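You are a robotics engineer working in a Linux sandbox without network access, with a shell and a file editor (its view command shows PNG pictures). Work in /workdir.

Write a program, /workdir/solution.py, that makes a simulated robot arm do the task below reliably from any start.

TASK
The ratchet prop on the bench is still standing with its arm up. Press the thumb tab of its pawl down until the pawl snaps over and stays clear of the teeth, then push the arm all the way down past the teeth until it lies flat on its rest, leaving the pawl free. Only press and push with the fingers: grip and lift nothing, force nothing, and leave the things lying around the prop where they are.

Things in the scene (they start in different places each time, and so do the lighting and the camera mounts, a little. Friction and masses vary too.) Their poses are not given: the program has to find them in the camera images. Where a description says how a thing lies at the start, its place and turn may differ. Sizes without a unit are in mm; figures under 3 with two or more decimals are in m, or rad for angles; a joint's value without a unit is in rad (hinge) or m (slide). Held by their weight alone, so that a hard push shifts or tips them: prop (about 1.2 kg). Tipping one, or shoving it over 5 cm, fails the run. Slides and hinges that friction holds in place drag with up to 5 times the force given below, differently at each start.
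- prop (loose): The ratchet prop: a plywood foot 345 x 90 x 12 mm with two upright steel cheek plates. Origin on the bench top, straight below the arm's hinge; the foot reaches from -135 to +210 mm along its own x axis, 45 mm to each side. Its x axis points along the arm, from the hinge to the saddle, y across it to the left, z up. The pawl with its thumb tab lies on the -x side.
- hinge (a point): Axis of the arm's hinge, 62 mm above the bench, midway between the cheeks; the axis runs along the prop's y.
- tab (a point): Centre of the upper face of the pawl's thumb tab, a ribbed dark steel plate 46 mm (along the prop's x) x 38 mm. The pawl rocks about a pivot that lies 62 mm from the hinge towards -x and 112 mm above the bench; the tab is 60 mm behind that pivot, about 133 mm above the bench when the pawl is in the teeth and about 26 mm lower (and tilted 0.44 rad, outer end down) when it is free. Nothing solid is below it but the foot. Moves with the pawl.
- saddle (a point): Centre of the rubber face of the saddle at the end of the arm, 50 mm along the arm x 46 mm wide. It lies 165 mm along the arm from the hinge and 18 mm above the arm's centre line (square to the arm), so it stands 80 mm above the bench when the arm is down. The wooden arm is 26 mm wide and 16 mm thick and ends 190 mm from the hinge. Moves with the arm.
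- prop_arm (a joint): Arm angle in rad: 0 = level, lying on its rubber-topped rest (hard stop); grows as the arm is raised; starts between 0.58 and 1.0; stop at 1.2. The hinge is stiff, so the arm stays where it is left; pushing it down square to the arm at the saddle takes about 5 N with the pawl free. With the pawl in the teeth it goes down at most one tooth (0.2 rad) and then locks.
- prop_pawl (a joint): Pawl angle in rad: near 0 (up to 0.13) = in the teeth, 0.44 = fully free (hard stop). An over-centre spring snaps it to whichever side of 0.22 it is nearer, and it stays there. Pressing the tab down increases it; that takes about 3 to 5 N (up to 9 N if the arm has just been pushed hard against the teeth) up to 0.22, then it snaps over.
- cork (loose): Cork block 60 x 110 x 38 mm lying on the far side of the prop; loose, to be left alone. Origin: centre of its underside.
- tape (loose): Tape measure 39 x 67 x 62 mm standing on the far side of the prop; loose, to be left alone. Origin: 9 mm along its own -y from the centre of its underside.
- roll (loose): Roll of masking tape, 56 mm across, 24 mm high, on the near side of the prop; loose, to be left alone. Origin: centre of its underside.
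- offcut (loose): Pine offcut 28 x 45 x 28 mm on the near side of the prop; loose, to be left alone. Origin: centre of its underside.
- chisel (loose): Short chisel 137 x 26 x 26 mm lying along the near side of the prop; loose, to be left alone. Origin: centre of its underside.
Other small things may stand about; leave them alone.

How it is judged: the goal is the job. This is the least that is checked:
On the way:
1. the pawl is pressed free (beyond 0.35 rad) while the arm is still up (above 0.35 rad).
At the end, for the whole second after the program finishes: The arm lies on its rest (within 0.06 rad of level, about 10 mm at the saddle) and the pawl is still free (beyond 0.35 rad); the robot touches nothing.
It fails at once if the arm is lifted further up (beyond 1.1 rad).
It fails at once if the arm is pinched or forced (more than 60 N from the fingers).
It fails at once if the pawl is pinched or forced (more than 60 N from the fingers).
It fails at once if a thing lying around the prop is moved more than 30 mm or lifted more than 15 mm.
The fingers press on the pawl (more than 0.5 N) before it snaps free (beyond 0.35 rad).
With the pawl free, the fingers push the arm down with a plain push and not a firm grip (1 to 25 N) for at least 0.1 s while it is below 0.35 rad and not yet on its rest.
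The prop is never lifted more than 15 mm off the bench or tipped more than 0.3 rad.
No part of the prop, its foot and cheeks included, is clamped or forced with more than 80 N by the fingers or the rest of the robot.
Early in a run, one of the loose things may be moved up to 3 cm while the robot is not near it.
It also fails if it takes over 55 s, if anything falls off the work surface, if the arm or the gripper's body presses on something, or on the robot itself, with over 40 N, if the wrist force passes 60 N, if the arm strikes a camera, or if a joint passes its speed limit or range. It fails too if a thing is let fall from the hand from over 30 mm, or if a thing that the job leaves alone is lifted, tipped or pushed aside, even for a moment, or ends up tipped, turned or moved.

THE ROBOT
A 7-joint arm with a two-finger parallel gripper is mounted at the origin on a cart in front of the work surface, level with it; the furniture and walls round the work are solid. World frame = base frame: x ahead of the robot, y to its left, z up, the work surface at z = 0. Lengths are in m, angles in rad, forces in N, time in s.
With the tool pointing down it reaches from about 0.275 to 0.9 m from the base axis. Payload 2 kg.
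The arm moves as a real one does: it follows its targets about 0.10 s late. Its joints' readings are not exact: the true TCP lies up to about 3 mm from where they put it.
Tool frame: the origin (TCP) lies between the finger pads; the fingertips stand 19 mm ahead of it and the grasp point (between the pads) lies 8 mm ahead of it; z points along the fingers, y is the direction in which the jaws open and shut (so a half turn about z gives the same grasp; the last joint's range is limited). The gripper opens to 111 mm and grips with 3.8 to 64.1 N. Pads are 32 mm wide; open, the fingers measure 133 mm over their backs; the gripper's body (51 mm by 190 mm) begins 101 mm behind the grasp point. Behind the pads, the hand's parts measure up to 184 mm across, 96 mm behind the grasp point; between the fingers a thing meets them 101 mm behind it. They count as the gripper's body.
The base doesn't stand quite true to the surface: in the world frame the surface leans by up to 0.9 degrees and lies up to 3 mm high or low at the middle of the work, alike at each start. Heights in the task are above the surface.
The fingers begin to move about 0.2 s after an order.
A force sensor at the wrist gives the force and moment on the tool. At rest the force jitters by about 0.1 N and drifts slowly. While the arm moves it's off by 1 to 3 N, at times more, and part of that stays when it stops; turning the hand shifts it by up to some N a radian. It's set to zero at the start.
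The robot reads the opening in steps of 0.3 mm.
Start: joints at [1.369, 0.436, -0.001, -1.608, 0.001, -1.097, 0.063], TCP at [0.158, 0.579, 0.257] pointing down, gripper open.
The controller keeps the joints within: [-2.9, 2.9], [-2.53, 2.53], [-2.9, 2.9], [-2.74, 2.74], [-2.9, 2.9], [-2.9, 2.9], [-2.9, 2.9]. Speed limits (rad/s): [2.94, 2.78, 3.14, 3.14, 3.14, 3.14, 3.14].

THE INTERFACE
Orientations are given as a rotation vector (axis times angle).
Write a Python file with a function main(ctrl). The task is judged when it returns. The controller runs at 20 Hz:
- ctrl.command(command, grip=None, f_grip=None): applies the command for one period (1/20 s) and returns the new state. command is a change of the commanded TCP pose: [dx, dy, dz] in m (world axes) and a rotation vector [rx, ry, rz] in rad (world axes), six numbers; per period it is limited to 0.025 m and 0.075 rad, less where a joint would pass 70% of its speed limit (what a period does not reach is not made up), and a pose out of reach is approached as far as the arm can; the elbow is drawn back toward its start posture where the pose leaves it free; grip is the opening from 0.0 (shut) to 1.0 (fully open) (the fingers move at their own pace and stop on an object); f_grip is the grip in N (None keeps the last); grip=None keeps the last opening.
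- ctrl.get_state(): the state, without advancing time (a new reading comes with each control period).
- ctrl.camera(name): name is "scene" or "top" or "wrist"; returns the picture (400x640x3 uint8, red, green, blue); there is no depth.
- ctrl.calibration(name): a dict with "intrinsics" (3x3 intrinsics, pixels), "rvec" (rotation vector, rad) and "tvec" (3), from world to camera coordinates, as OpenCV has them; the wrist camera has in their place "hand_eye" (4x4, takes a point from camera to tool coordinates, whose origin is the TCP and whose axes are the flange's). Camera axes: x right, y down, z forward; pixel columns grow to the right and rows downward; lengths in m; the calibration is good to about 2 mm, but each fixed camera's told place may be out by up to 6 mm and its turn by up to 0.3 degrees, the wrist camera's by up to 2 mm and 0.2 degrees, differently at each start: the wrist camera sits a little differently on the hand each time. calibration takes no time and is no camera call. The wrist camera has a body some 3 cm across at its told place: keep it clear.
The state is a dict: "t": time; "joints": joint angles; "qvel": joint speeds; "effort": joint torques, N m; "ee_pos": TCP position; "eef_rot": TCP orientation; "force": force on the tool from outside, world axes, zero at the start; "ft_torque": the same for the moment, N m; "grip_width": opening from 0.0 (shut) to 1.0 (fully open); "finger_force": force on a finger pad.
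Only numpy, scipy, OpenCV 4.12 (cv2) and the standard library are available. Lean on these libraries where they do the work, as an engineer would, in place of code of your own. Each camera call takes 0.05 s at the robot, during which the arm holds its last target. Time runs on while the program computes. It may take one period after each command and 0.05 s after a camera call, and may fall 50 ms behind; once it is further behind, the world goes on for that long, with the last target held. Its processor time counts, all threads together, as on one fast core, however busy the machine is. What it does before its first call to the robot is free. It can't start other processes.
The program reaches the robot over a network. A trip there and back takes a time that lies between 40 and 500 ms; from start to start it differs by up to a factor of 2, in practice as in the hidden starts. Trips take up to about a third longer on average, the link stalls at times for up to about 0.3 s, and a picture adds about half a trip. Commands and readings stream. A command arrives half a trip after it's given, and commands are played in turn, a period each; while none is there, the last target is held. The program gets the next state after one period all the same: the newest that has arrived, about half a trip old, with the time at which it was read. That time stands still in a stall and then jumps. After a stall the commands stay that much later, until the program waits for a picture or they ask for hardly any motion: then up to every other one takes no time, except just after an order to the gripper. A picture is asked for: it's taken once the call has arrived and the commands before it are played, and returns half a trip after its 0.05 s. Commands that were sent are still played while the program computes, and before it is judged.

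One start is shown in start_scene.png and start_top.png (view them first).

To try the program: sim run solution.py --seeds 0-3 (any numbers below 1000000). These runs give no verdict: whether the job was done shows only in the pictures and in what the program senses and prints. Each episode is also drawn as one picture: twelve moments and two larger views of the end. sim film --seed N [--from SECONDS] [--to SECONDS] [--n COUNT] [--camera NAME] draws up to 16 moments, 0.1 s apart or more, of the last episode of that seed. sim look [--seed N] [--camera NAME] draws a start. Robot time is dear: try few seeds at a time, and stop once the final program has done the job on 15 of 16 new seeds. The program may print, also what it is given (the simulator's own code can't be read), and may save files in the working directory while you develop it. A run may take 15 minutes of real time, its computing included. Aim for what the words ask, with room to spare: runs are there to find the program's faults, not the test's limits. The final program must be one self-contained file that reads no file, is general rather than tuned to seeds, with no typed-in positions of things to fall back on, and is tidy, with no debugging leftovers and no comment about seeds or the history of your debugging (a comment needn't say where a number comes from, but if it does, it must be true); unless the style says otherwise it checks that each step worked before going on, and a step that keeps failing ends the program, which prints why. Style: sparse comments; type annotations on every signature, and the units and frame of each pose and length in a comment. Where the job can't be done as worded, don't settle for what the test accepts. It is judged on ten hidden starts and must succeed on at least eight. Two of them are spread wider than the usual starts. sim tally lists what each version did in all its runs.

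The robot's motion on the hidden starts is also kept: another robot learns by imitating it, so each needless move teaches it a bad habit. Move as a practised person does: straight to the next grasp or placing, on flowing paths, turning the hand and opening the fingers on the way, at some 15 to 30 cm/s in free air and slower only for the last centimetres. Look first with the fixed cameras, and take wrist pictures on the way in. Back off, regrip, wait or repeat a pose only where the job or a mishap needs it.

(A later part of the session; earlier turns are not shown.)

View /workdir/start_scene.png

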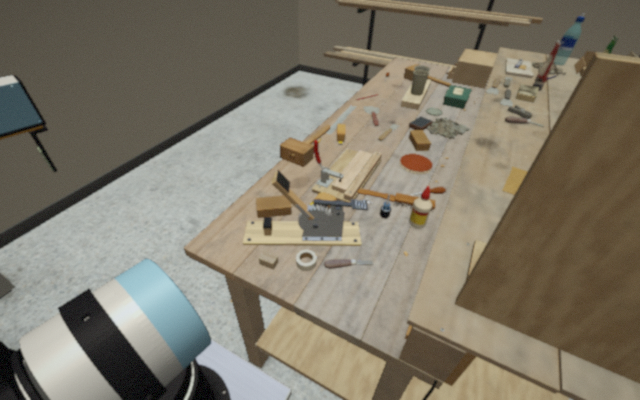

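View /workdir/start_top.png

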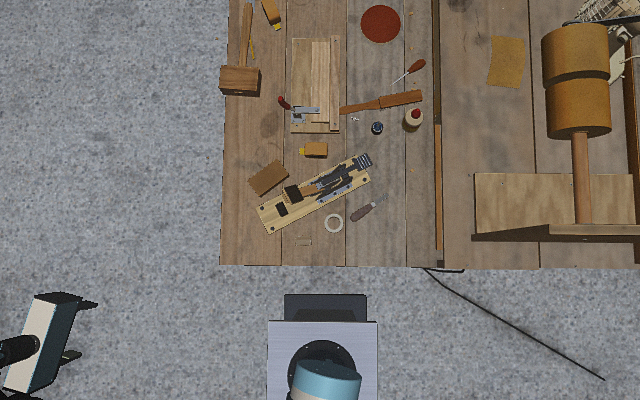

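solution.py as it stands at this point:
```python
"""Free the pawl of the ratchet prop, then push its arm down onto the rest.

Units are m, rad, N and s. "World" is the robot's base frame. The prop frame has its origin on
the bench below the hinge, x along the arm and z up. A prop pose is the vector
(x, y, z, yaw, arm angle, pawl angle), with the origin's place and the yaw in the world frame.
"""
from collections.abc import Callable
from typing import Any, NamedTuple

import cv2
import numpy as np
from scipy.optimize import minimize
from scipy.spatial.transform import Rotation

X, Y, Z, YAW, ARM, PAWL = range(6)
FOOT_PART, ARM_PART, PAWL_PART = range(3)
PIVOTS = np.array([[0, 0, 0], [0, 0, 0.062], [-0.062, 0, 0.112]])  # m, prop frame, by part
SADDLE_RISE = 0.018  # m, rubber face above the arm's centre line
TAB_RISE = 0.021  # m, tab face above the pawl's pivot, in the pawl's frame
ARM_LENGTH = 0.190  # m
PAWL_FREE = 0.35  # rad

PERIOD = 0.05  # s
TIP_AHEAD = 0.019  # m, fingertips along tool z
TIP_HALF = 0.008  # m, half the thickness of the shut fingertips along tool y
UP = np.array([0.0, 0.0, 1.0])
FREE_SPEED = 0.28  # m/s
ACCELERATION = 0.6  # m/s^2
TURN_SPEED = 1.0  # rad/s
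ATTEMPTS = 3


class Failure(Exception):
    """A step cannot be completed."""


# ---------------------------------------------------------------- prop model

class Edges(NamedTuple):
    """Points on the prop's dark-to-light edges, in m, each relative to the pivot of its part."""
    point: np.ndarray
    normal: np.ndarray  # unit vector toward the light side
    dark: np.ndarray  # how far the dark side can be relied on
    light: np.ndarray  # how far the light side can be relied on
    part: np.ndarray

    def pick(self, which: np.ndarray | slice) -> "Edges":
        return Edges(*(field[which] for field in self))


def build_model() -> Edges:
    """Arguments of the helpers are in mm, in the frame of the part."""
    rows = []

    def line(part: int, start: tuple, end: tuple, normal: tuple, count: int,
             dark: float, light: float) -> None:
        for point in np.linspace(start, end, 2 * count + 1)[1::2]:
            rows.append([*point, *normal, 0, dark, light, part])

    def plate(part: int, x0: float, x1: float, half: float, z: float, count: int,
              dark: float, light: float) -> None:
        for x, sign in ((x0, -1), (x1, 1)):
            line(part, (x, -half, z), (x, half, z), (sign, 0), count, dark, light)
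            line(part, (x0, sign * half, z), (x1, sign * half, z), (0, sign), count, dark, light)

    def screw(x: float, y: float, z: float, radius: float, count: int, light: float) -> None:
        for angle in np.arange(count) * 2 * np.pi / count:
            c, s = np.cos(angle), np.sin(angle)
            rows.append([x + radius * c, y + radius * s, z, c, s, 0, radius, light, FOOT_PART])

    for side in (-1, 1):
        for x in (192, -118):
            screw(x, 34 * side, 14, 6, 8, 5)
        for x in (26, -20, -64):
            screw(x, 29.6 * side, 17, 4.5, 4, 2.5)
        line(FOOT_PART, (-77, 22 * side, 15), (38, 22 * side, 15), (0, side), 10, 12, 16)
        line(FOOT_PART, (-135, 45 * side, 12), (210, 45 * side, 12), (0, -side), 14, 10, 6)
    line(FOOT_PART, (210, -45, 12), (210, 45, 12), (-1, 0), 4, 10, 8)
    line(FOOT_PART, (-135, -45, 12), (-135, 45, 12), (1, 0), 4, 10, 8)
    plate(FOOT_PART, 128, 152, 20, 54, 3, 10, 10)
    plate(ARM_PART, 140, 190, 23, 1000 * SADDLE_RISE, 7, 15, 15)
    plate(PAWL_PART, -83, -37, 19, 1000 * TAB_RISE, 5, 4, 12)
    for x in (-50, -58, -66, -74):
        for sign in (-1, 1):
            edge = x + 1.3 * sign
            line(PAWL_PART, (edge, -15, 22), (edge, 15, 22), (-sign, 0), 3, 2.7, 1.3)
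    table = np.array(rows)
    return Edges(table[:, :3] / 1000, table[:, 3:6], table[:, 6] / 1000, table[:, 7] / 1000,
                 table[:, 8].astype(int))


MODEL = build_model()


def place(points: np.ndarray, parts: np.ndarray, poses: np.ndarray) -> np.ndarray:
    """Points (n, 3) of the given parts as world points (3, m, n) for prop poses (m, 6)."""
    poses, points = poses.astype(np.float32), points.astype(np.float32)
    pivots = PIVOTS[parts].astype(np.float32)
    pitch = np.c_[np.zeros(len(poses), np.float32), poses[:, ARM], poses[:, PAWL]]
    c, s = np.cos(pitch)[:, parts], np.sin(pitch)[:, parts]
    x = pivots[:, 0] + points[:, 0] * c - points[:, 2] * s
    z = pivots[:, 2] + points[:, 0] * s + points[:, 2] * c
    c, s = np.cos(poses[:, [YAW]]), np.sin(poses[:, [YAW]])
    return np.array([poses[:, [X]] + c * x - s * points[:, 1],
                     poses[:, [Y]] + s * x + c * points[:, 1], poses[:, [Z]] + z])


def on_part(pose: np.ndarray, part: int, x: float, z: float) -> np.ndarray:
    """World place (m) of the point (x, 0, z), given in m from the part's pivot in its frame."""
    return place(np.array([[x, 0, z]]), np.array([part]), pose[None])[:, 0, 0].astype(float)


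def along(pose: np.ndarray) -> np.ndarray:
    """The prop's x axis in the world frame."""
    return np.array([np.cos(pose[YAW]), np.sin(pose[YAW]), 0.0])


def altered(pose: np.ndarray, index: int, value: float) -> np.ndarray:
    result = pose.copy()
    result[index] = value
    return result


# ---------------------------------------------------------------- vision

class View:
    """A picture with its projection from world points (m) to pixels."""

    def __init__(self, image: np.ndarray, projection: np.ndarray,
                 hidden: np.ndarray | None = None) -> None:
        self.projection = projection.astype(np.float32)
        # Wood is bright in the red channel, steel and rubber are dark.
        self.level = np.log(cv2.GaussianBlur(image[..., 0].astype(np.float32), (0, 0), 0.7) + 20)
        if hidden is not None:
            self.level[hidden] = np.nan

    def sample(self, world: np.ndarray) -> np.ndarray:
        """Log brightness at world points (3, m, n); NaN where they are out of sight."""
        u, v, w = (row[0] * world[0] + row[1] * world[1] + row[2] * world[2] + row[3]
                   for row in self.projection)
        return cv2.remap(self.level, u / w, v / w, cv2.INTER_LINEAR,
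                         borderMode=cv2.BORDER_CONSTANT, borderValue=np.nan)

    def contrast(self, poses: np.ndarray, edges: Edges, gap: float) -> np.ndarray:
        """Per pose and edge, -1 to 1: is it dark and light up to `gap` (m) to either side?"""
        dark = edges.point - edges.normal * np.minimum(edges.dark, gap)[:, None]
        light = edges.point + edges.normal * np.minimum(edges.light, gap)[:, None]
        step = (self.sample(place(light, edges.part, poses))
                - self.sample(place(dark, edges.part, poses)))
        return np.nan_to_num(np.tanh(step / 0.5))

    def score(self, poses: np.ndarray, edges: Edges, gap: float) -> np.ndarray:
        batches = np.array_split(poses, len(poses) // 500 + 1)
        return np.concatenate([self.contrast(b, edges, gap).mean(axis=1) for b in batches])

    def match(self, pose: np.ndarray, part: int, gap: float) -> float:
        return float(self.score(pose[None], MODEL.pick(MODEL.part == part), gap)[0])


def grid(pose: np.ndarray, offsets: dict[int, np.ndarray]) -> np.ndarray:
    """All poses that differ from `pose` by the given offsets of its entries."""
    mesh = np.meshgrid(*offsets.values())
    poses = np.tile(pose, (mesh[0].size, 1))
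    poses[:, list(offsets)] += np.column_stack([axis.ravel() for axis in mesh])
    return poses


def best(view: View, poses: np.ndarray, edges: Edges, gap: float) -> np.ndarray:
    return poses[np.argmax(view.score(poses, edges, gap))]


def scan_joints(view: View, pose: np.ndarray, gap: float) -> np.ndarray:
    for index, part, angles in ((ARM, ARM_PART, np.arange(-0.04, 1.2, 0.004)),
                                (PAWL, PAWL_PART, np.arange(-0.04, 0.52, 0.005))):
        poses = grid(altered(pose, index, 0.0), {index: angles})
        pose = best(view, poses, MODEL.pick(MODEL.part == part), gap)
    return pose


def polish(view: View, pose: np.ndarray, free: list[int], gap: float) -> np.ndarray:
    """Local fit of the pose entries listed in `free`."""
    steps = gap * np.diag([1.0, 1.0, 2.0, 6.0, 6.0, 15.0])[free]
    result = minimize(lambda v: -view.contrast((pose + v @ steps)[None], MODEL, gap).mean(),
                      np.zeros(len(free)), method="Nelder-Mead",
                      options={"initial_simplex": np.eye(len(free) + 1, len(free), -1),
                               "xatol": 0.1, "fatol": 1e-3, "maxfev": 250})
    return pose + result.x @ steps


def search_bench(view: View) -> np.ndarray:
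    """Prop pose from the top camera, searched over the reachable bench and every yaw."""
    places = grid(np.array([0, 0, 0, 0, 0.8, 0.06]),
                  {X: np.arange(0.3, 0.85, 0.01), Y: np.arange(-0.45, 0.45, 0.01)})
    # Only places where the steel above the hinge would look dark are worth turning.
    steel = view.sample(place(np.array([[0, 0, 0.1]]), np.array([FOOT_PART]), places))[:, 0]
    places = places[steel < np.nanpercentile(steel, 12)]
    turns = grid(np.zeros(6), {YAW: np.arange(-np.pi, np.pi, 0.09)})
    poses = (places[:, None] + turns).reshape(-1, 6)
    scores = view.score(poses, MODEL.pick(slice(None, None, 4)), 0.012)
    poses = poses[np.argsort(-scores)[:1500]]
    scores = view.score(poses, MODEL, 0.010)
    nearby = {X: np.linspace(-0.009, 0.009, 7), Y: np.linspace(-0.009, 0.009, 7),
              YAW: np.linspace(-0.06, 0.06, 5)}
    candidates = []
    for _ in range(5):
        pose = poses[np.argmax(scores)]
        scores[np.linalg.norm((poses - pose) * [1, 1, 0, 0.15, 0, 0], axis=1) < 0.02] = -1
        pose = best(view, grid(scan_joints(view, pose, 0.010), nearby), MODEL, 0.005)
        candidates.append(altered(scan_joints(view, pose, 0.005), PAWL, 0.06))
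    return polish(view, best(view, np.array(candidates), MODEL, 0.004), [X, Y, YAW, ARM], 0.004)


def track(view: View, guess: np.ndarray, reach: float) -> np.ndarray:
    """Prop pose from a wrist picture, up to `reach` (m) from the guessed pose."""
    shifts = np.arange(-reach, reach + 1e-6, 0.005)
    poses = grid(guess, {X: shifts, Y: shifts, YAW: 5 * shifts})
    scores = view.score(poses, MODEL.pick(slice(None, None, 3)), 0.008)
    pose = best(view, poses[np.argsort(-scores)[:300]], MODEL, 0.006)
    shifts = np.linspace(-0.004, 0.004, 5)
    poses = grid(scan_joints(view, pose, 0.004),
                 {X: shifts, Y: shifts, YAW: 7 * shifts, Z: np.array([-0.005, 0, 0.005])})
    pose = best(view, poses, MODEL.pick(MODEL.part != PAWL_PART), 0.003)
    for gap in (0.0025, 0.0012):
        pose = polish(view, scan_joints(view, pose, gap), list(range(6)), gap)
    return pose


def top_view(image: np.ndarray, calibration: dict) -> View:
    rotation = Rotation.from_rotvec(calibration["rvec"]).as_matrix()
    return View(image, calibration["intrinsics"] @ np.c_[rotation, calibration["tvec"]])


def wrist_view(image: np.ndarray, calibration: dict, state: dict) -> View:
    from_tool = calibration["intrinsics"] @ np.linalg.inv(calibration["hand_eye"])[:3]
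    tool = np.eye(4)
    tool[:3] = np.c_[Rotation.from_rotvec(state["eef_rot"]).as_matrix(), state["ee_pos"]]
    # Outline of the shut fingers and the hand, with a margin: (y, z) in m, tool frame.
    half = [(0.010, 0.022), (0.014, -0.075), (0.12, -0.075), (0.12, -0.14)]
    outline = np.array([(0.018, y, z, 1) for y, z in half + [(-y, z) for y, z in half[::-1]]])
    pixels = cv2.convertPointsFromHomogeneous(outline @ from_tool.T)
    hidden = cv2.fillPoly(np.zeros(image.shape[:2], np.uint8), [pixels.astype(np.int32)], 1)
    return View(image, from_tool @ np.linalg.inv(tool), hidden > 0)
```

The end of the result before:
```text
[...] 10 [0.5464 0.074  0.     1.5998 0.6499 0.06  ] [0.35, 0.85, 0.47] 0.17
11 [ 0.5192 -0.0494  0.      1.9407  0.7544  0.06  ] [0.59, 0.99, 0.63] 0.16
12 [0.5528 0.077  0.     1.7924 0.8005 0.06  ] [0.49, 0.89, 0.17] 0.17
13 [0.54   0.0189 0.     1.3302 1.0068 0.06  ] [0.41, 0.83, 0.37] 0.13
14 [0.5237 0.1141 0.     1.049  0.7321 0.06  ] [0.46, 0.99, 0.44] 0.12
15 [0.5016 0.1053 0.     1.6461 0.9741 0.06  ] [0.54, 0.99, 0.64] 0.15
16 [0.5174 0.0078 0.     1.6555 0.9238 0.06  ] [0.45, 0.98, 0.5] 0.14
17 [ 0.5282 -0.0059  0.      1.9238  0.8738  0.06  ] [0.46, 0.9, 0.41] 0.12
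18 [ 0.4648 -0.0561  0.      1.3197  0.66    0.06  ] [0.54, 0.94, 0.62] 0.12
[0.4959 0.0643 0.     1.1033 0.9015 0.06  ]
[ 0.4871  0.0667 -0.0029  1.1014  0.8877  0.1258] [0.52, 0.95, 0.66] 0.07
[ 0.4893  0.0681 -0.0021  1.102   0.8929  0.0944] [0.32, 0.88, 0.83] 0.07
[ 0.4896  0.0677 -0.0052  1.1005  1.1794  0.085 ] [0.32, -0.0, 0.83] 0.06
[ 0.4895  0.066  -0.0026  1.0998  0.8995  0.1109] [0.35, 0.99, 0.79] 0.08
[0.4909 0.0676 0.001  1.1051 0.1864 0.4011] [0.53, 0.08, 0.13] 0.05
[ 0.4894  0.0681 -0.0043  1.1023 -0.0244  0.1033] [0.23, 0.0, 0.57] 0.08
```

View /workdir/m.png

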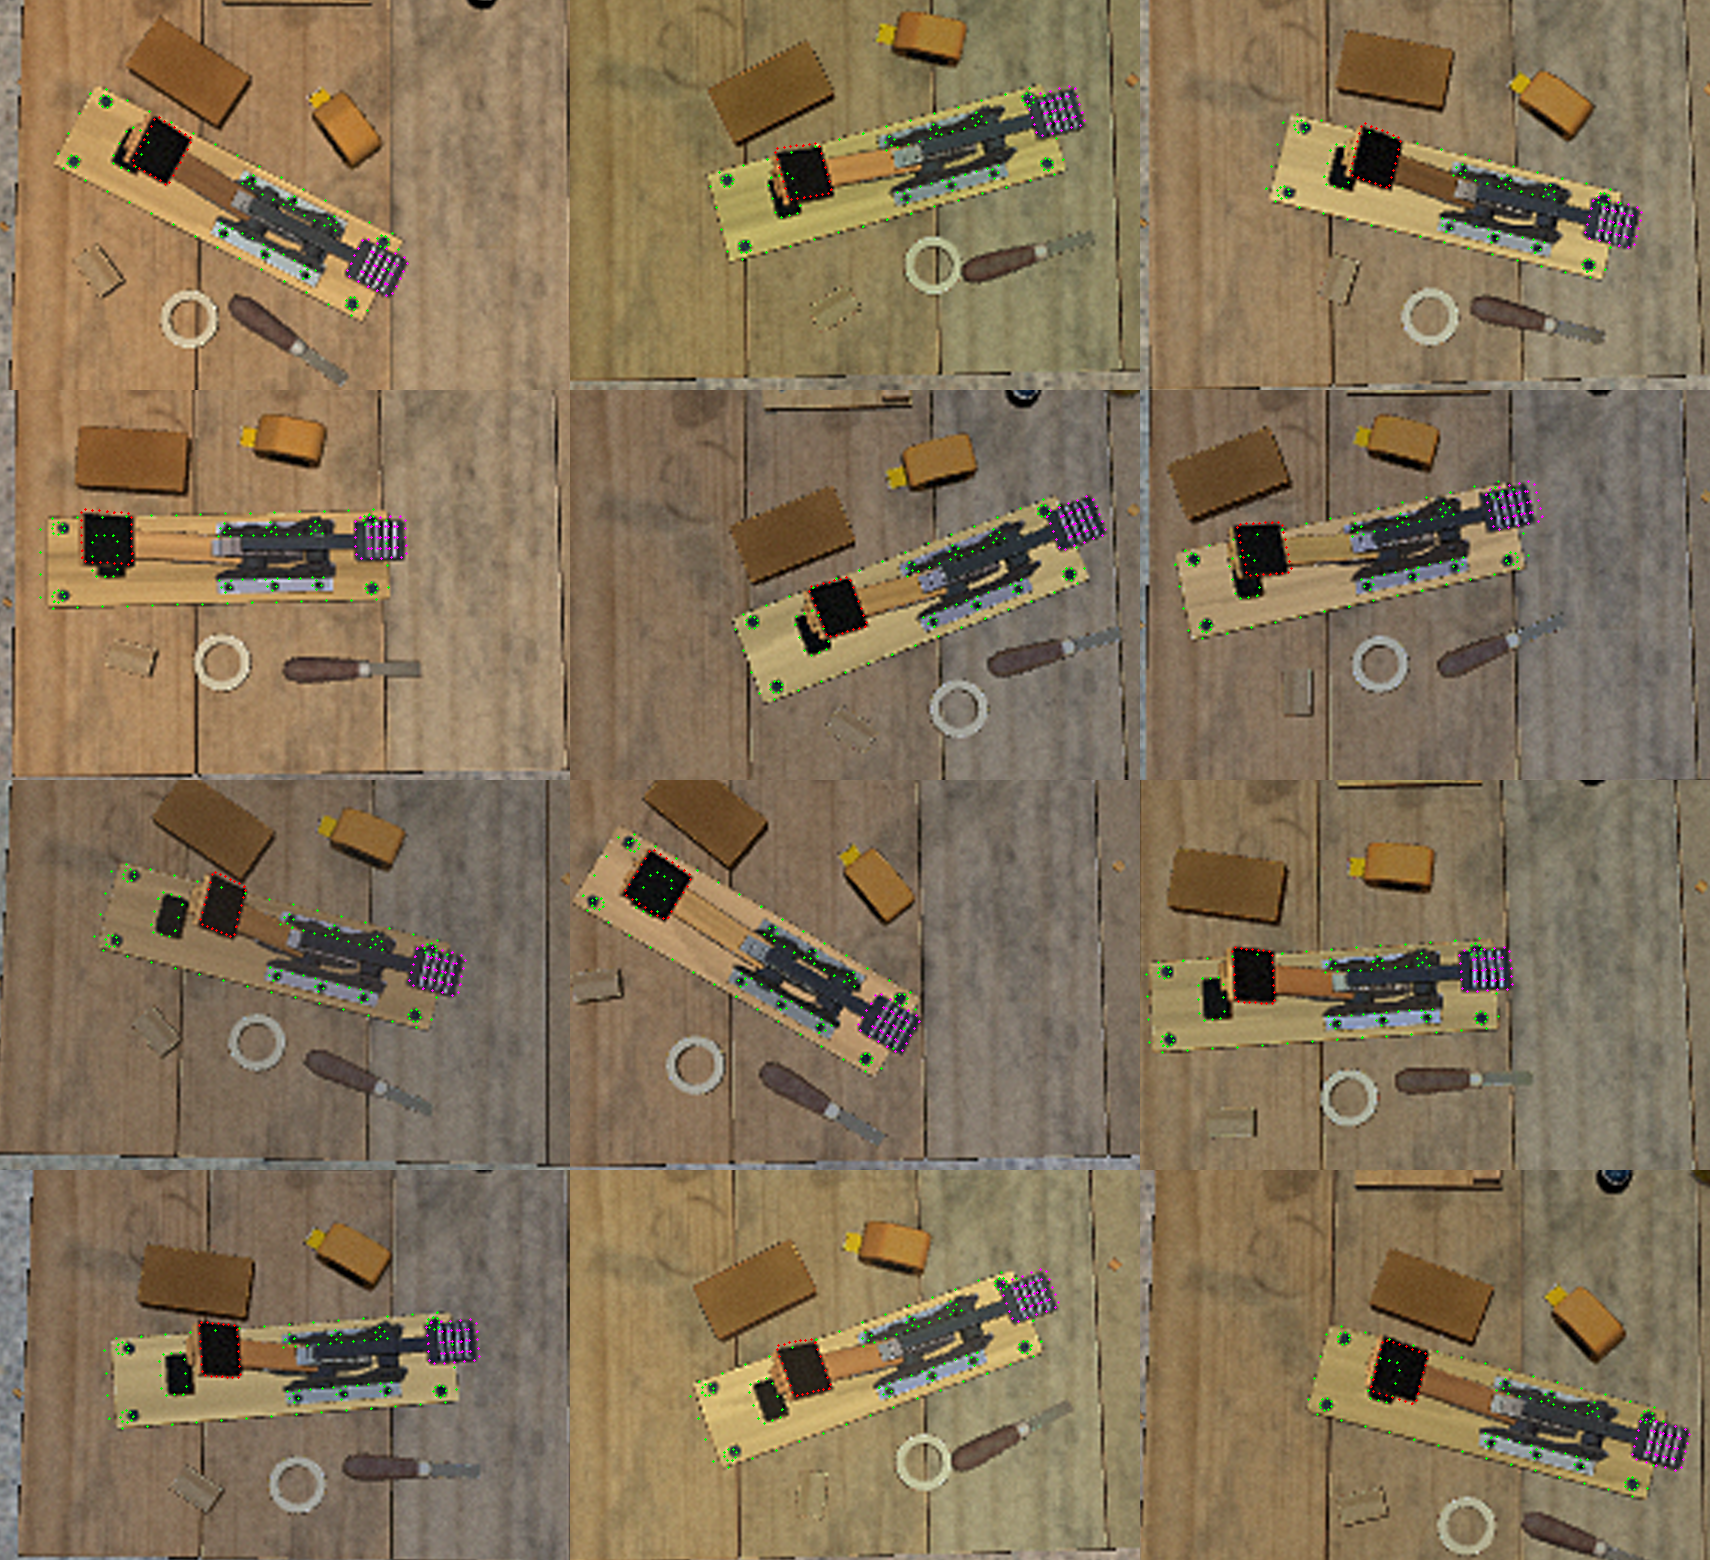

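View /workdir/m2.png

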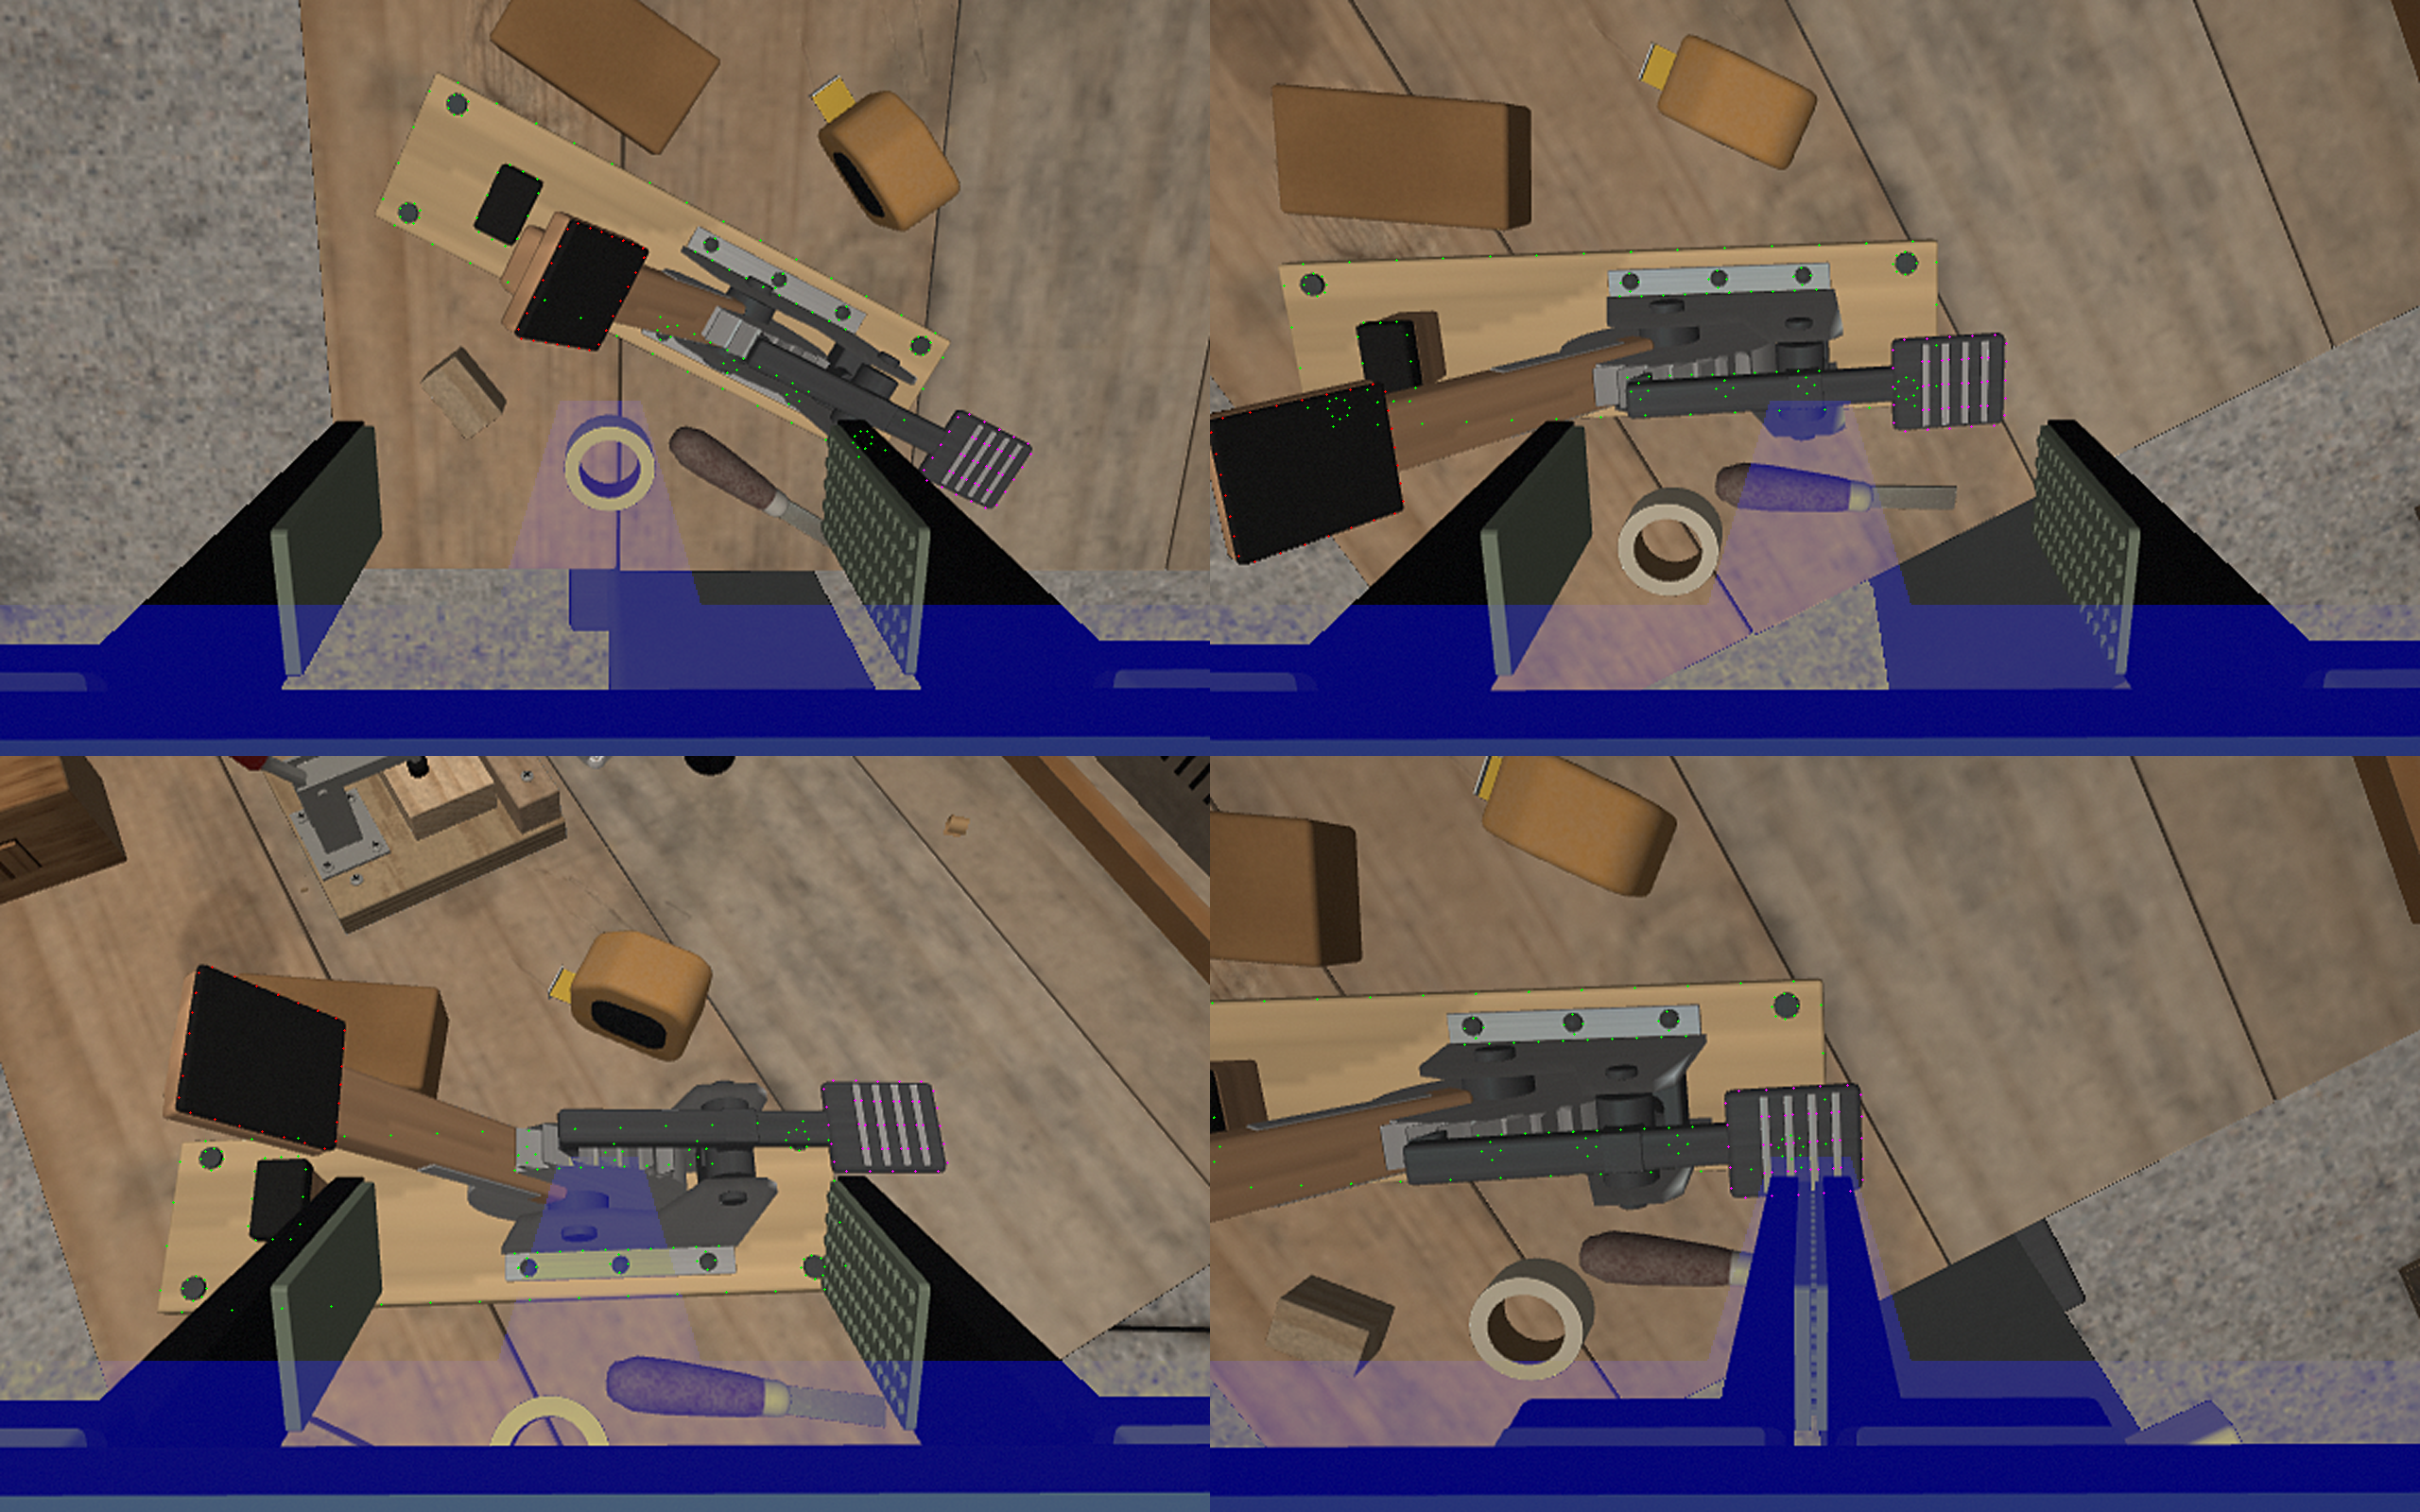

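```bash
cd /workdir; python3 - <<'E'
s=open('solution.py').read()
s=s.replace('''    def __init__(self, image: np.ndarray, projection: np.ndarray,
                 hidden: np.ndarray | None = None) -> None:
        self.projection = projection.astype(np.float32)
''','''    def __init__(self, image: np.ndarray, projection: np.ndarray, edges: Edges,
                 hidden: np.ndarray | None = None) -> None:
        self.projection = projection.astype(np.float32)
        self.edges = edges
''')
s=s.replace('''    def match(self, pose: np.ndarray, part: int, gap: float) -> float:
        return float(self.score(pose[None], MODEL.pick(MODEL.part == part), gap)[0])
''','''    def match(self, pose: np.ndarray, part: int, gap: float = 0.002) -> float:
        return float(self.score(pose[None], self.edges.pick(self.edges.part == part), gap)[0])
''')
s=s.replace('''        poses = grid(altered(pose, index, 0.0), {index: angles})
        pose = best(view, poses, MODEL.pick(MODEL.part == part), gap)
''','''        poses = grid(altered(pose, index, 0.0), {index: angles})
        scores = view.score(poses, view.edges.pick(view.edges.part == part), gap)
        if scores.max() > SEEN:
            pose = poses[np.argmax(scores)]
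''')
s=s.replace("-view.contrast((pose + v @ steps)[None], MODEL, gap).mean()","-view.contrast((pose + v @ steps)[None], view.edges, gap).mean()")
i=s.index("def track(");j=s.index("def top_view")
s=s[:i]+s[i:j].replace("MODEL","view.edges")+s[j:]
s=s.replace('''calibration["tvec"]])''','''calibration["tvec"]], MODEL)''')
s=s.replace("def wrist_view(image: np.ndarray, calibration: dict, state: dict) -> View:","def wrist_view(image: np.ndarray, calibration: dict, state: dict, guess: np.ndarray) -> View:")
s=s.replace('''    return View(image, from_tool @ np.linalg.inv(tool), hidden > 0)
''','''    # The camera looks in from the tool's +x side, so the prop hides the other side of its foot.
    side = np.sign(np.cross(UP, along(guess)) @ tool[:3, 0])
    edges = MODEL.pick((MODEL.part != FOOT_PART) | (side * MODEL.point[:, 1] > -0.021))
    return View(image, from_tool @ np.linalg.inv(tool), edges, hidden > 0)
''')
s=s.replace("PAWL_FREE = 0.35  # rad\n","PAWL_FREE = 0.35  # rad\nSEEN = 0.25  # least edge score at which a part counts as seen\n")
s=s.replace("from scipy.optimize","from scipy.interpolate import BPoly\nfrom scipy.ndimage import uniform_filter1d\nfrom scipy.optimize")
s+='''

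# ---------------------------------------------------------------- motion

Leg = tuple[np.ndarray, float | np.ndarray]  # fingertip path (n, 3), m, world; speed limit, m/s


def curve(*controls: np.ndarray) -> np.ndarray:
    """Points on the Bezier curve with the given control points."""
    return BPoly(np.array(controls)[:, None], [0, 1])(np.linspace(0, 1, 120))


def schedule(legs: list[Leg]) -> np.ndarray:
    """One point per period along the joined legs, from rest to rest."""
    points = np.vstack([legs[0][0][:1]] + [path[1:] for path, _ in legs])
    speed = np.concatenate([[0]] + [np.broadcast_to(v, len(path))[1:] for path, v in legs])
    speed[-1] = 0
    distance = np.r_[0, np.cumsum(np.linalg.norm(np.diff(points, axis=0), axis=1))]
    reachable = speed ** 2 + 2 * ACCELERATION * np.abs(distance[:, None] - distance)
    speed = np.sqrt(reachable.min(axis=1))
    times = np.r_[0, np.cumsum(2 * np.diff(distance) / (speed[1:] + speed[:-1] + 1e-9))]
    ticks = np.arange(0, times[-1] + 2 * PERIOD, PERIOD)
    timed = np.column_stack([np.interp(ticks, times, axis) for axis in points.T])
    return uniform_filter1d(timed, 3, axis=0, mode="nearest")


class Robot:
    """Keeps the commanded fingertip place (m, world) and tool orientation; fingers stay shut."""

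    def __init__(self, ctrl: Any) -> None:
        self.ctrl = ctrl
        self.state = ctrl.get_state()
        self.rezero()

    def rezero(self) -> None:
        """At rest and touching nothing: take the measured pose and force as the reference."""
        self.tip = self.measured_tip()
        self.rotation = Rotation.from_rotvec(self.state["eef_rot"])
        self.force_offset = np.array(self.state["force"])

    def measured_tip(self) -> np.ndarray:
        return np.array(self.state["ee_pos"]) - TIP_AHEAD * UP

    def force(self) -> np.ndarray:
        return self.state["force"] - self.force_offset

    def step(self, tip: np.ndarray, rotation: Rotation | None = None) -> None:
        rotation = self.rotation if rotation is None else rotation
        turn = (rotation * self.rotation.inv()).as_rotvec()
        self.state = self.ctrl.command(np.r_[tip - self.tip, turn], grip=0.0, f_grip=10.0)
        self.tip, self.rotation = tip, rotation

    def follow(self, legs: list[Leg], rotation: Rotation | None = None,
               force_limit: float = np.inf) -> list[float]:
        """Run the legs, turning on the way; stop early at the force limit. Returns the forces."""
        points = schedule(legs)
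        start = self.rotation
        turn = np.zeros(3) if rotation is None else (rotation * start.inv()).as_rotvec()
        count = max(len(points), int(1.5 * np.linalg.norm(turn) / TURN_SPEED / PERIOD))
        forces = []
        for u in np.arange(1, count + 1) / count:
            index = u * (len(points) - 1)
            tip = np.array([np.interp(index, np.arange(len(points)), axis) for axis in points.T])
            self.step(tip, Rotation.from_rotvec(turn * u * u * (3 - 2 * u)) * start)
            forces.append(float(np.linalg.norm(self.force())))
            if forces[-1] > force_limit:
                break
        return forces

    def look(self, guess: np.ndarray) -> View:
        """Wrist picture, taken once the hand has come to rest."""
        for _ in range(30):
            self.step(self.tip)
            if (np.abs(self.state["qvel"]).max() < 0.06
                    and np.linalg.norm(self.measured_tip() - self.tip) < 0.004):
                break
        image = self.ctrl.camera("wrist")
        self.state = self.ctrl.get_state()
        self.rezero()
        return wrist_view(image, self.ctrl.calibration("wrist"), self.state, guess)


# ---------------------------------------------------------------- the job

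def hand_rotation(pose: np.ndarray) -> Rotation:
    """Fingers down, jaws along the prop, wrist camera on the side away from the robot."""
    yaw = (pose[YAW] + np.pi) % np.pi - np.pi / 2
    return Rotation.from_euler("xz", [np.pi, yaw])


def on_tab(pose: np.ndarray, pawl: float) -> np.ndarray:
    """Fingertip place (m, world) that holds the pawl at this angle with the tips' inner edge."""
    behind = 0.055  # m from the pivot
    rise = TAB_RISE / np.cos(pawl) - behind * np.tan(pawl)
    return on_part(altered(pose, PAWL, 0.0), PAWL_PART, -behind - TIP_HALF, rise)


def on_saddle(pose: np.ndarray, arm: float, radius: float, lift: float = 0.0) -> np.ndarray:
    """Fingertip place (m, world) with the tips' outer edge `lift` off the saddle's face."""
    edge = on_part(altered(pose, ARM, arm), ARM_PART, radius, SADDLE_RISE + lift)
    return edge - TIP_HALF * along(pose)


def find_prop(ctrl: Any) -> np.ndarray:
    for _ in range(ATTEMPTS):
        view = top_view(ctrl.camera("top"), ctrl.calibration("top"))
        pose = search_bench(view)
        if min(view.match(pose, part, 0.004) for part in (FOOT_PART, ARM_PART)) > SEEN:
            return pose
    raise Failure("the top camera does not show the prop")


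def locate(robot: Robot, guess: np.ndarray, part: int, reach: float) -> np.ndarray:
    """Prop pose from a wrist picture in which the foot and the given part are recognised."""
    for attempt in range(ATTEMPTS):
        view = robot.look(guess)
        pose = track(view, guess, reach + 0.015 * attempt)
        if min(view.match(pose, FOOT_PART), view.match(pose, part)) > SEEN:
            return pose
    raise Failure("the wrist camera does not show the prop where it was expected")


def go_above_tab(robot: Robot, pose: np.ndarray) -> None:
    goal = on_tab(pose, 0.0) + 0.025 * along(pose) + 0.09 * UP
    span = goal - robot.tip
    path = curve(robot.tip, robot.tip + span / 3, goal - span / 5, goal)
    arm_end = on_part(pose, ARM_PART, ARM_LENGTH, SADDLE_RISE)
    near = np.linalg.norm((path - arm_end)[:, :2], axis=1) < 0.09
    bow = np.sin(np.linspace(0, np.pi, len(path)))
    lacking = (arm_end[2] + 0.04 - path[near, 2]) / np.maximum(bow[near], 0.4)
    path[:, 2] += bow * lacking.max(initial=0.0)
    robot.follow([(path, FREE_SPEED)], hand_rotation(pose))


def press_tab(robot: Robot, pose: np.ndarray, pawl: float) -> None:
    above = on_tab(pose, min(pose[PAWL], 0.13)) + 0.006 * UP
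    robot.follow([(curve(robot.tip, above + 0.045 * UP, above), FREE_SPEED),
                  (curve(above, on_tab(pose, pawl)), 0.035)], hand_rotation(pose), 14.0)


def go_before_saddle(robot: Robot, pose: np.ndarray) -> None:
    """Arch over the raised pawl to where the camera sees both the tab and the saddle."""
    goal = on_saddle(pose, pose[ARM], PUSH_RADIUS, 0.07)
    corner = np.r_[robot.tip[:2], goal[2]]
    robot.follow([(curve(robot.tip, corner, corner + (goal - corner) / 4, goal), FREE_SPEED)])


def free_pawl(robot: Robot, pose: np.ndarray) -> np.ndarray:
    for attempt in range(ATTEMPTS):
        go_above_tab(robot, pose)
        pose = locate(robot, pose, PAWL_PART, 0.04)
        press_tab(robot, pose, 0.35 + 0.06 * attempt)
        go_before_saddle(robot, pose)
        pose = locate(robot, pose, PAWL_PART, 0.01)
        if pose[PAWL] > PAWL_FREE:
            return pose
    raise Failure("the pawl does not stay clear of the teeth")


def push_arm(robot: Robot, pose: np.ndarray) -> None:
    angles = np.linspace(pose[ARM] + 0.05, 0.04, 100)
    arc = np.array([on_saddle(pose, a, PUSH_RADIUS) for a in angles])
    square = on_saddle(pose, angles[0], PUSH_RADIUS, 0.02)
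    speeds = np.where(angles > pose[ARM] - 0.04, 0.04, 0.09)
    forces = robot.follow([(curve(robot.tip, square, arc[0]), FREE_SPEED), (arc, speeds)],
                          force_limit=40.0)
    if forces[-1] > 40.0:
        return
    drag = np.median(forces[-12:])
    while robot.force()[2] < drag + 6.0 and robot.tip[2] > arc[-1][2] - 0.016:
        robot.step(robot.tip - 0.008 * PERIOD * UP)


def lower_arm(robot: Robot, pose: np.ndarray) -> None:
    for _ in range(ATTEMPTS):
        push_arm(robot, pose)
        robot.follow([(curve(robot.tip, robot.tip + 0.1 * UP), FREE_SPEED)])
        pose = locate(robot, altered(pose, ARM, 0.0), ARM_PART, 0.01)
        if pose[ARM] < 0.04:
            return
    raise Failure("the arm does not go down onto its rest")


def main(ctrl: Any) -> None:
    try:
        pose = find_prop(ctrl)
        robot = Robot(ctrl)
        lower_arm(robot, free_pawl(robot, pose))
        print("Done: the pawl is free and the arm lies on its rest.")
    except Failure as failure:
        print(f"Stopped: {failure}.")
'''
s=s.replace("ATTEMPTS = 3","PUSH_RADIUS = 0.176  # m from the hinge\nATTEMPTS = 3")
open('solution.py','w').write(s)
E
cat > tail.py <<'E'

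import pickle,time
_main=main;_track=track;_sb=search_bench
LOG=[];PICS=[]
np.set_printoptions(precision=4,suppress=True,linewidth=170)
def track(v,g,r):
    p=_track(v,g,r);print('  wrist t=%.2f'%LOG[-1][1]['t'],p,[round(v.match(p,k),2) for k in range(3)]);PICS[-1].update(guess=g,pose=p,reach=r);return p
def search_bench(v):
    p=_sb(v);print('  top         ',p,[round(v.match(p,k,.004),2) for k in range(3)]);PICS[-1].update(pose=p);return p
class W:
    def __init__(s,c):s.c=c
    def get_state(s):return s.c.get_state()
    def calibration(s,n):return s.c.calibration(n)
    def camera(s,n):
        im=s.c.camera(n);PICS.append(dict(n=n,im=im,cal=s.c.calibration(n),st=s.c.get_state(),i=len(LOG)));return im
    def command(s,c,**k):
        st=s.c.command(c,**k);LOG.append((np.array(c),st));return st
def main(ctrl):
    try:_main(W(ctrl))
    finally:pickle.dump((LOG,PICS),open(f'd/r_{time.time_ns()}.pkl','wb'))
E
cat > dev.sh <<'E'
cat solution.py tail.py > dev.py; sim run dev.py --seeds $1
E
cat > plot.py <<'E'
import pickle,glob,sys,numpy as np,cv2
def load(n): return [pickle.load(open(f,'rb')) for f in sorted(glob.glob('d/r_*'))[-n:]]
if __name__=='__main__':
  O=[]
  for L,P in load(int(sys.argv[1])):
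    t=np.array([s['t'] for c,s in L]);p=np.array([s['ee_pos'] for c,s in L]);f=np.array([s['force'] for c,s in L])
    y=P[0]['pose'][3];ax=np.array([np.cos(y),np.sin(y),0])
    im=np.full((300,1600,3),255,np.uint8)
    for k in range(0,41,10): cv2.line(im,(0,230-5*k),(1600,230-5*k),(210,)*3);cv2.putText(im,str(k),(0,228-5*k),0,.4,(0,0,0))
    for k in range(17): cv2.line(im,(k*100,0),(k*100,300),(230,)*3);cv2.putText(im,str(k),(k*100,295),0,.4,(0,0,0))
    sp=np.r_[0,np.linalg.norm(np.diff(p,axis=0),axis=1)/np.maximum(np.diff(t),.02)]
    for v,c in ((f[:,2],(0,0,255)),(-f@ax,(255,0,0)),(sp*100,(0,160,0)),(p[:,2]*100,(0,0,0))):
        cv2.polylines(im,[np.c_[t*100,230-5*v].astype(np.int32)],False,c,1,cv2.LINE_AA)
    O.append(im)
  cv2.imwrite('m.png',np.vstack(O))
E
sh dev.sh 0-2; python3 plot.py 3
```

View /workdir/m.png

```text
seed 0: ran (14.15 s, 0.12 s of it while the program computed)
  peaks (forces smoothed over 0.04 s; joint_speed as a share of its limit): {'wrist_N': 19.61, 'joint_speed': 0.23}
  printed:
      top          [0.4959 0.0643 0.     1.1033 0.9015 0.06  ] [0.6, 0.98, 0.64]
      wrist t=4.72 [ 0.4895  0.0683 -0.0023  1.1016  0.8901  0.1263] [0.66, 0.32, 0.7]
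      wrist t=7.83 [ 0.488   0.0677 -0.0016  1.1018  0.889   0.465 ] [0.74, 0.98, 0.74]
      wrist t=12.66 [ 0.4888  0.0701 -0.0031  1.0992  0.002   0.524 ] [0.55, 0.75, 0.0]
    Done: the pawl is free and the arm lies on its rest.
seed 1: ran (14.5 s, 0.22 s of it while the program computed)
  peaks (forces smoothed over 0.04 s; joint_speed as a share of its limit): {'wrist_N': 20.74, 'joint_speed': 0.22}
  printed:
      top          [ 0.5151 -0.0438  0.      1.8167  0.7471  0.06  ] [0.53, 0.96, 0.57]
      wrist t=5.22 [ 0.5171 -0.0467 -0.0018  1.8152  0.7457  0.0758] [0.55, 0.18, 0.66]
      wrist t=8.51 [ 0.5154 -0.0488 -0.002   1.8144  0.7218  0.4634] [0.63, 0.93, 0.59]
      wrist t=12.99 [ 0.5137 -0.0466 -0.0031  1.816   0.0023  0.5177] [0.46, 0.71, 0.0]
    Done: the pawl is free and the arm lies on its rest.
seed 2: ran (14.6 s, 0.2 s of it while the program computed)
  peaks (forces smoothed over 0.04 s; joint_speed as a share of its limit): {'wrist_N': 22.69, 'joint_speed': 0.24}
  printed:
      top          [ 0.4919 -0.0261  0.      1.3074  0.8478  0.06  ] [0.61, 0.99, 0.65]
      wrist t=5.08 [ 0.4848 -0.0241 -0.004   1.3009  0.8411  0.0873] [0.66, 0.28, 0.74]
      wrist t=8.45 [ 0.483  -0.0246 -0.0035  1.3036  0.8329  0.4554] [0.77, 0.98, 0.75]
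      wrist t=13.07 [ 0.4832 -0.0219 -0.0026  1.3016 -0.015   0.5697] [0.57, 0.76, 0.0]
    Done: the pawl is free and the arm lies on its rest.
seed 0 drawn, picture: /workdir/pics/film_5_0.png
seed 1 drawn, picture: /workdir/pics/film_5_1.png
seed 2 drawn, picture: /workdir/pics/film_5_2.png
3 run
```

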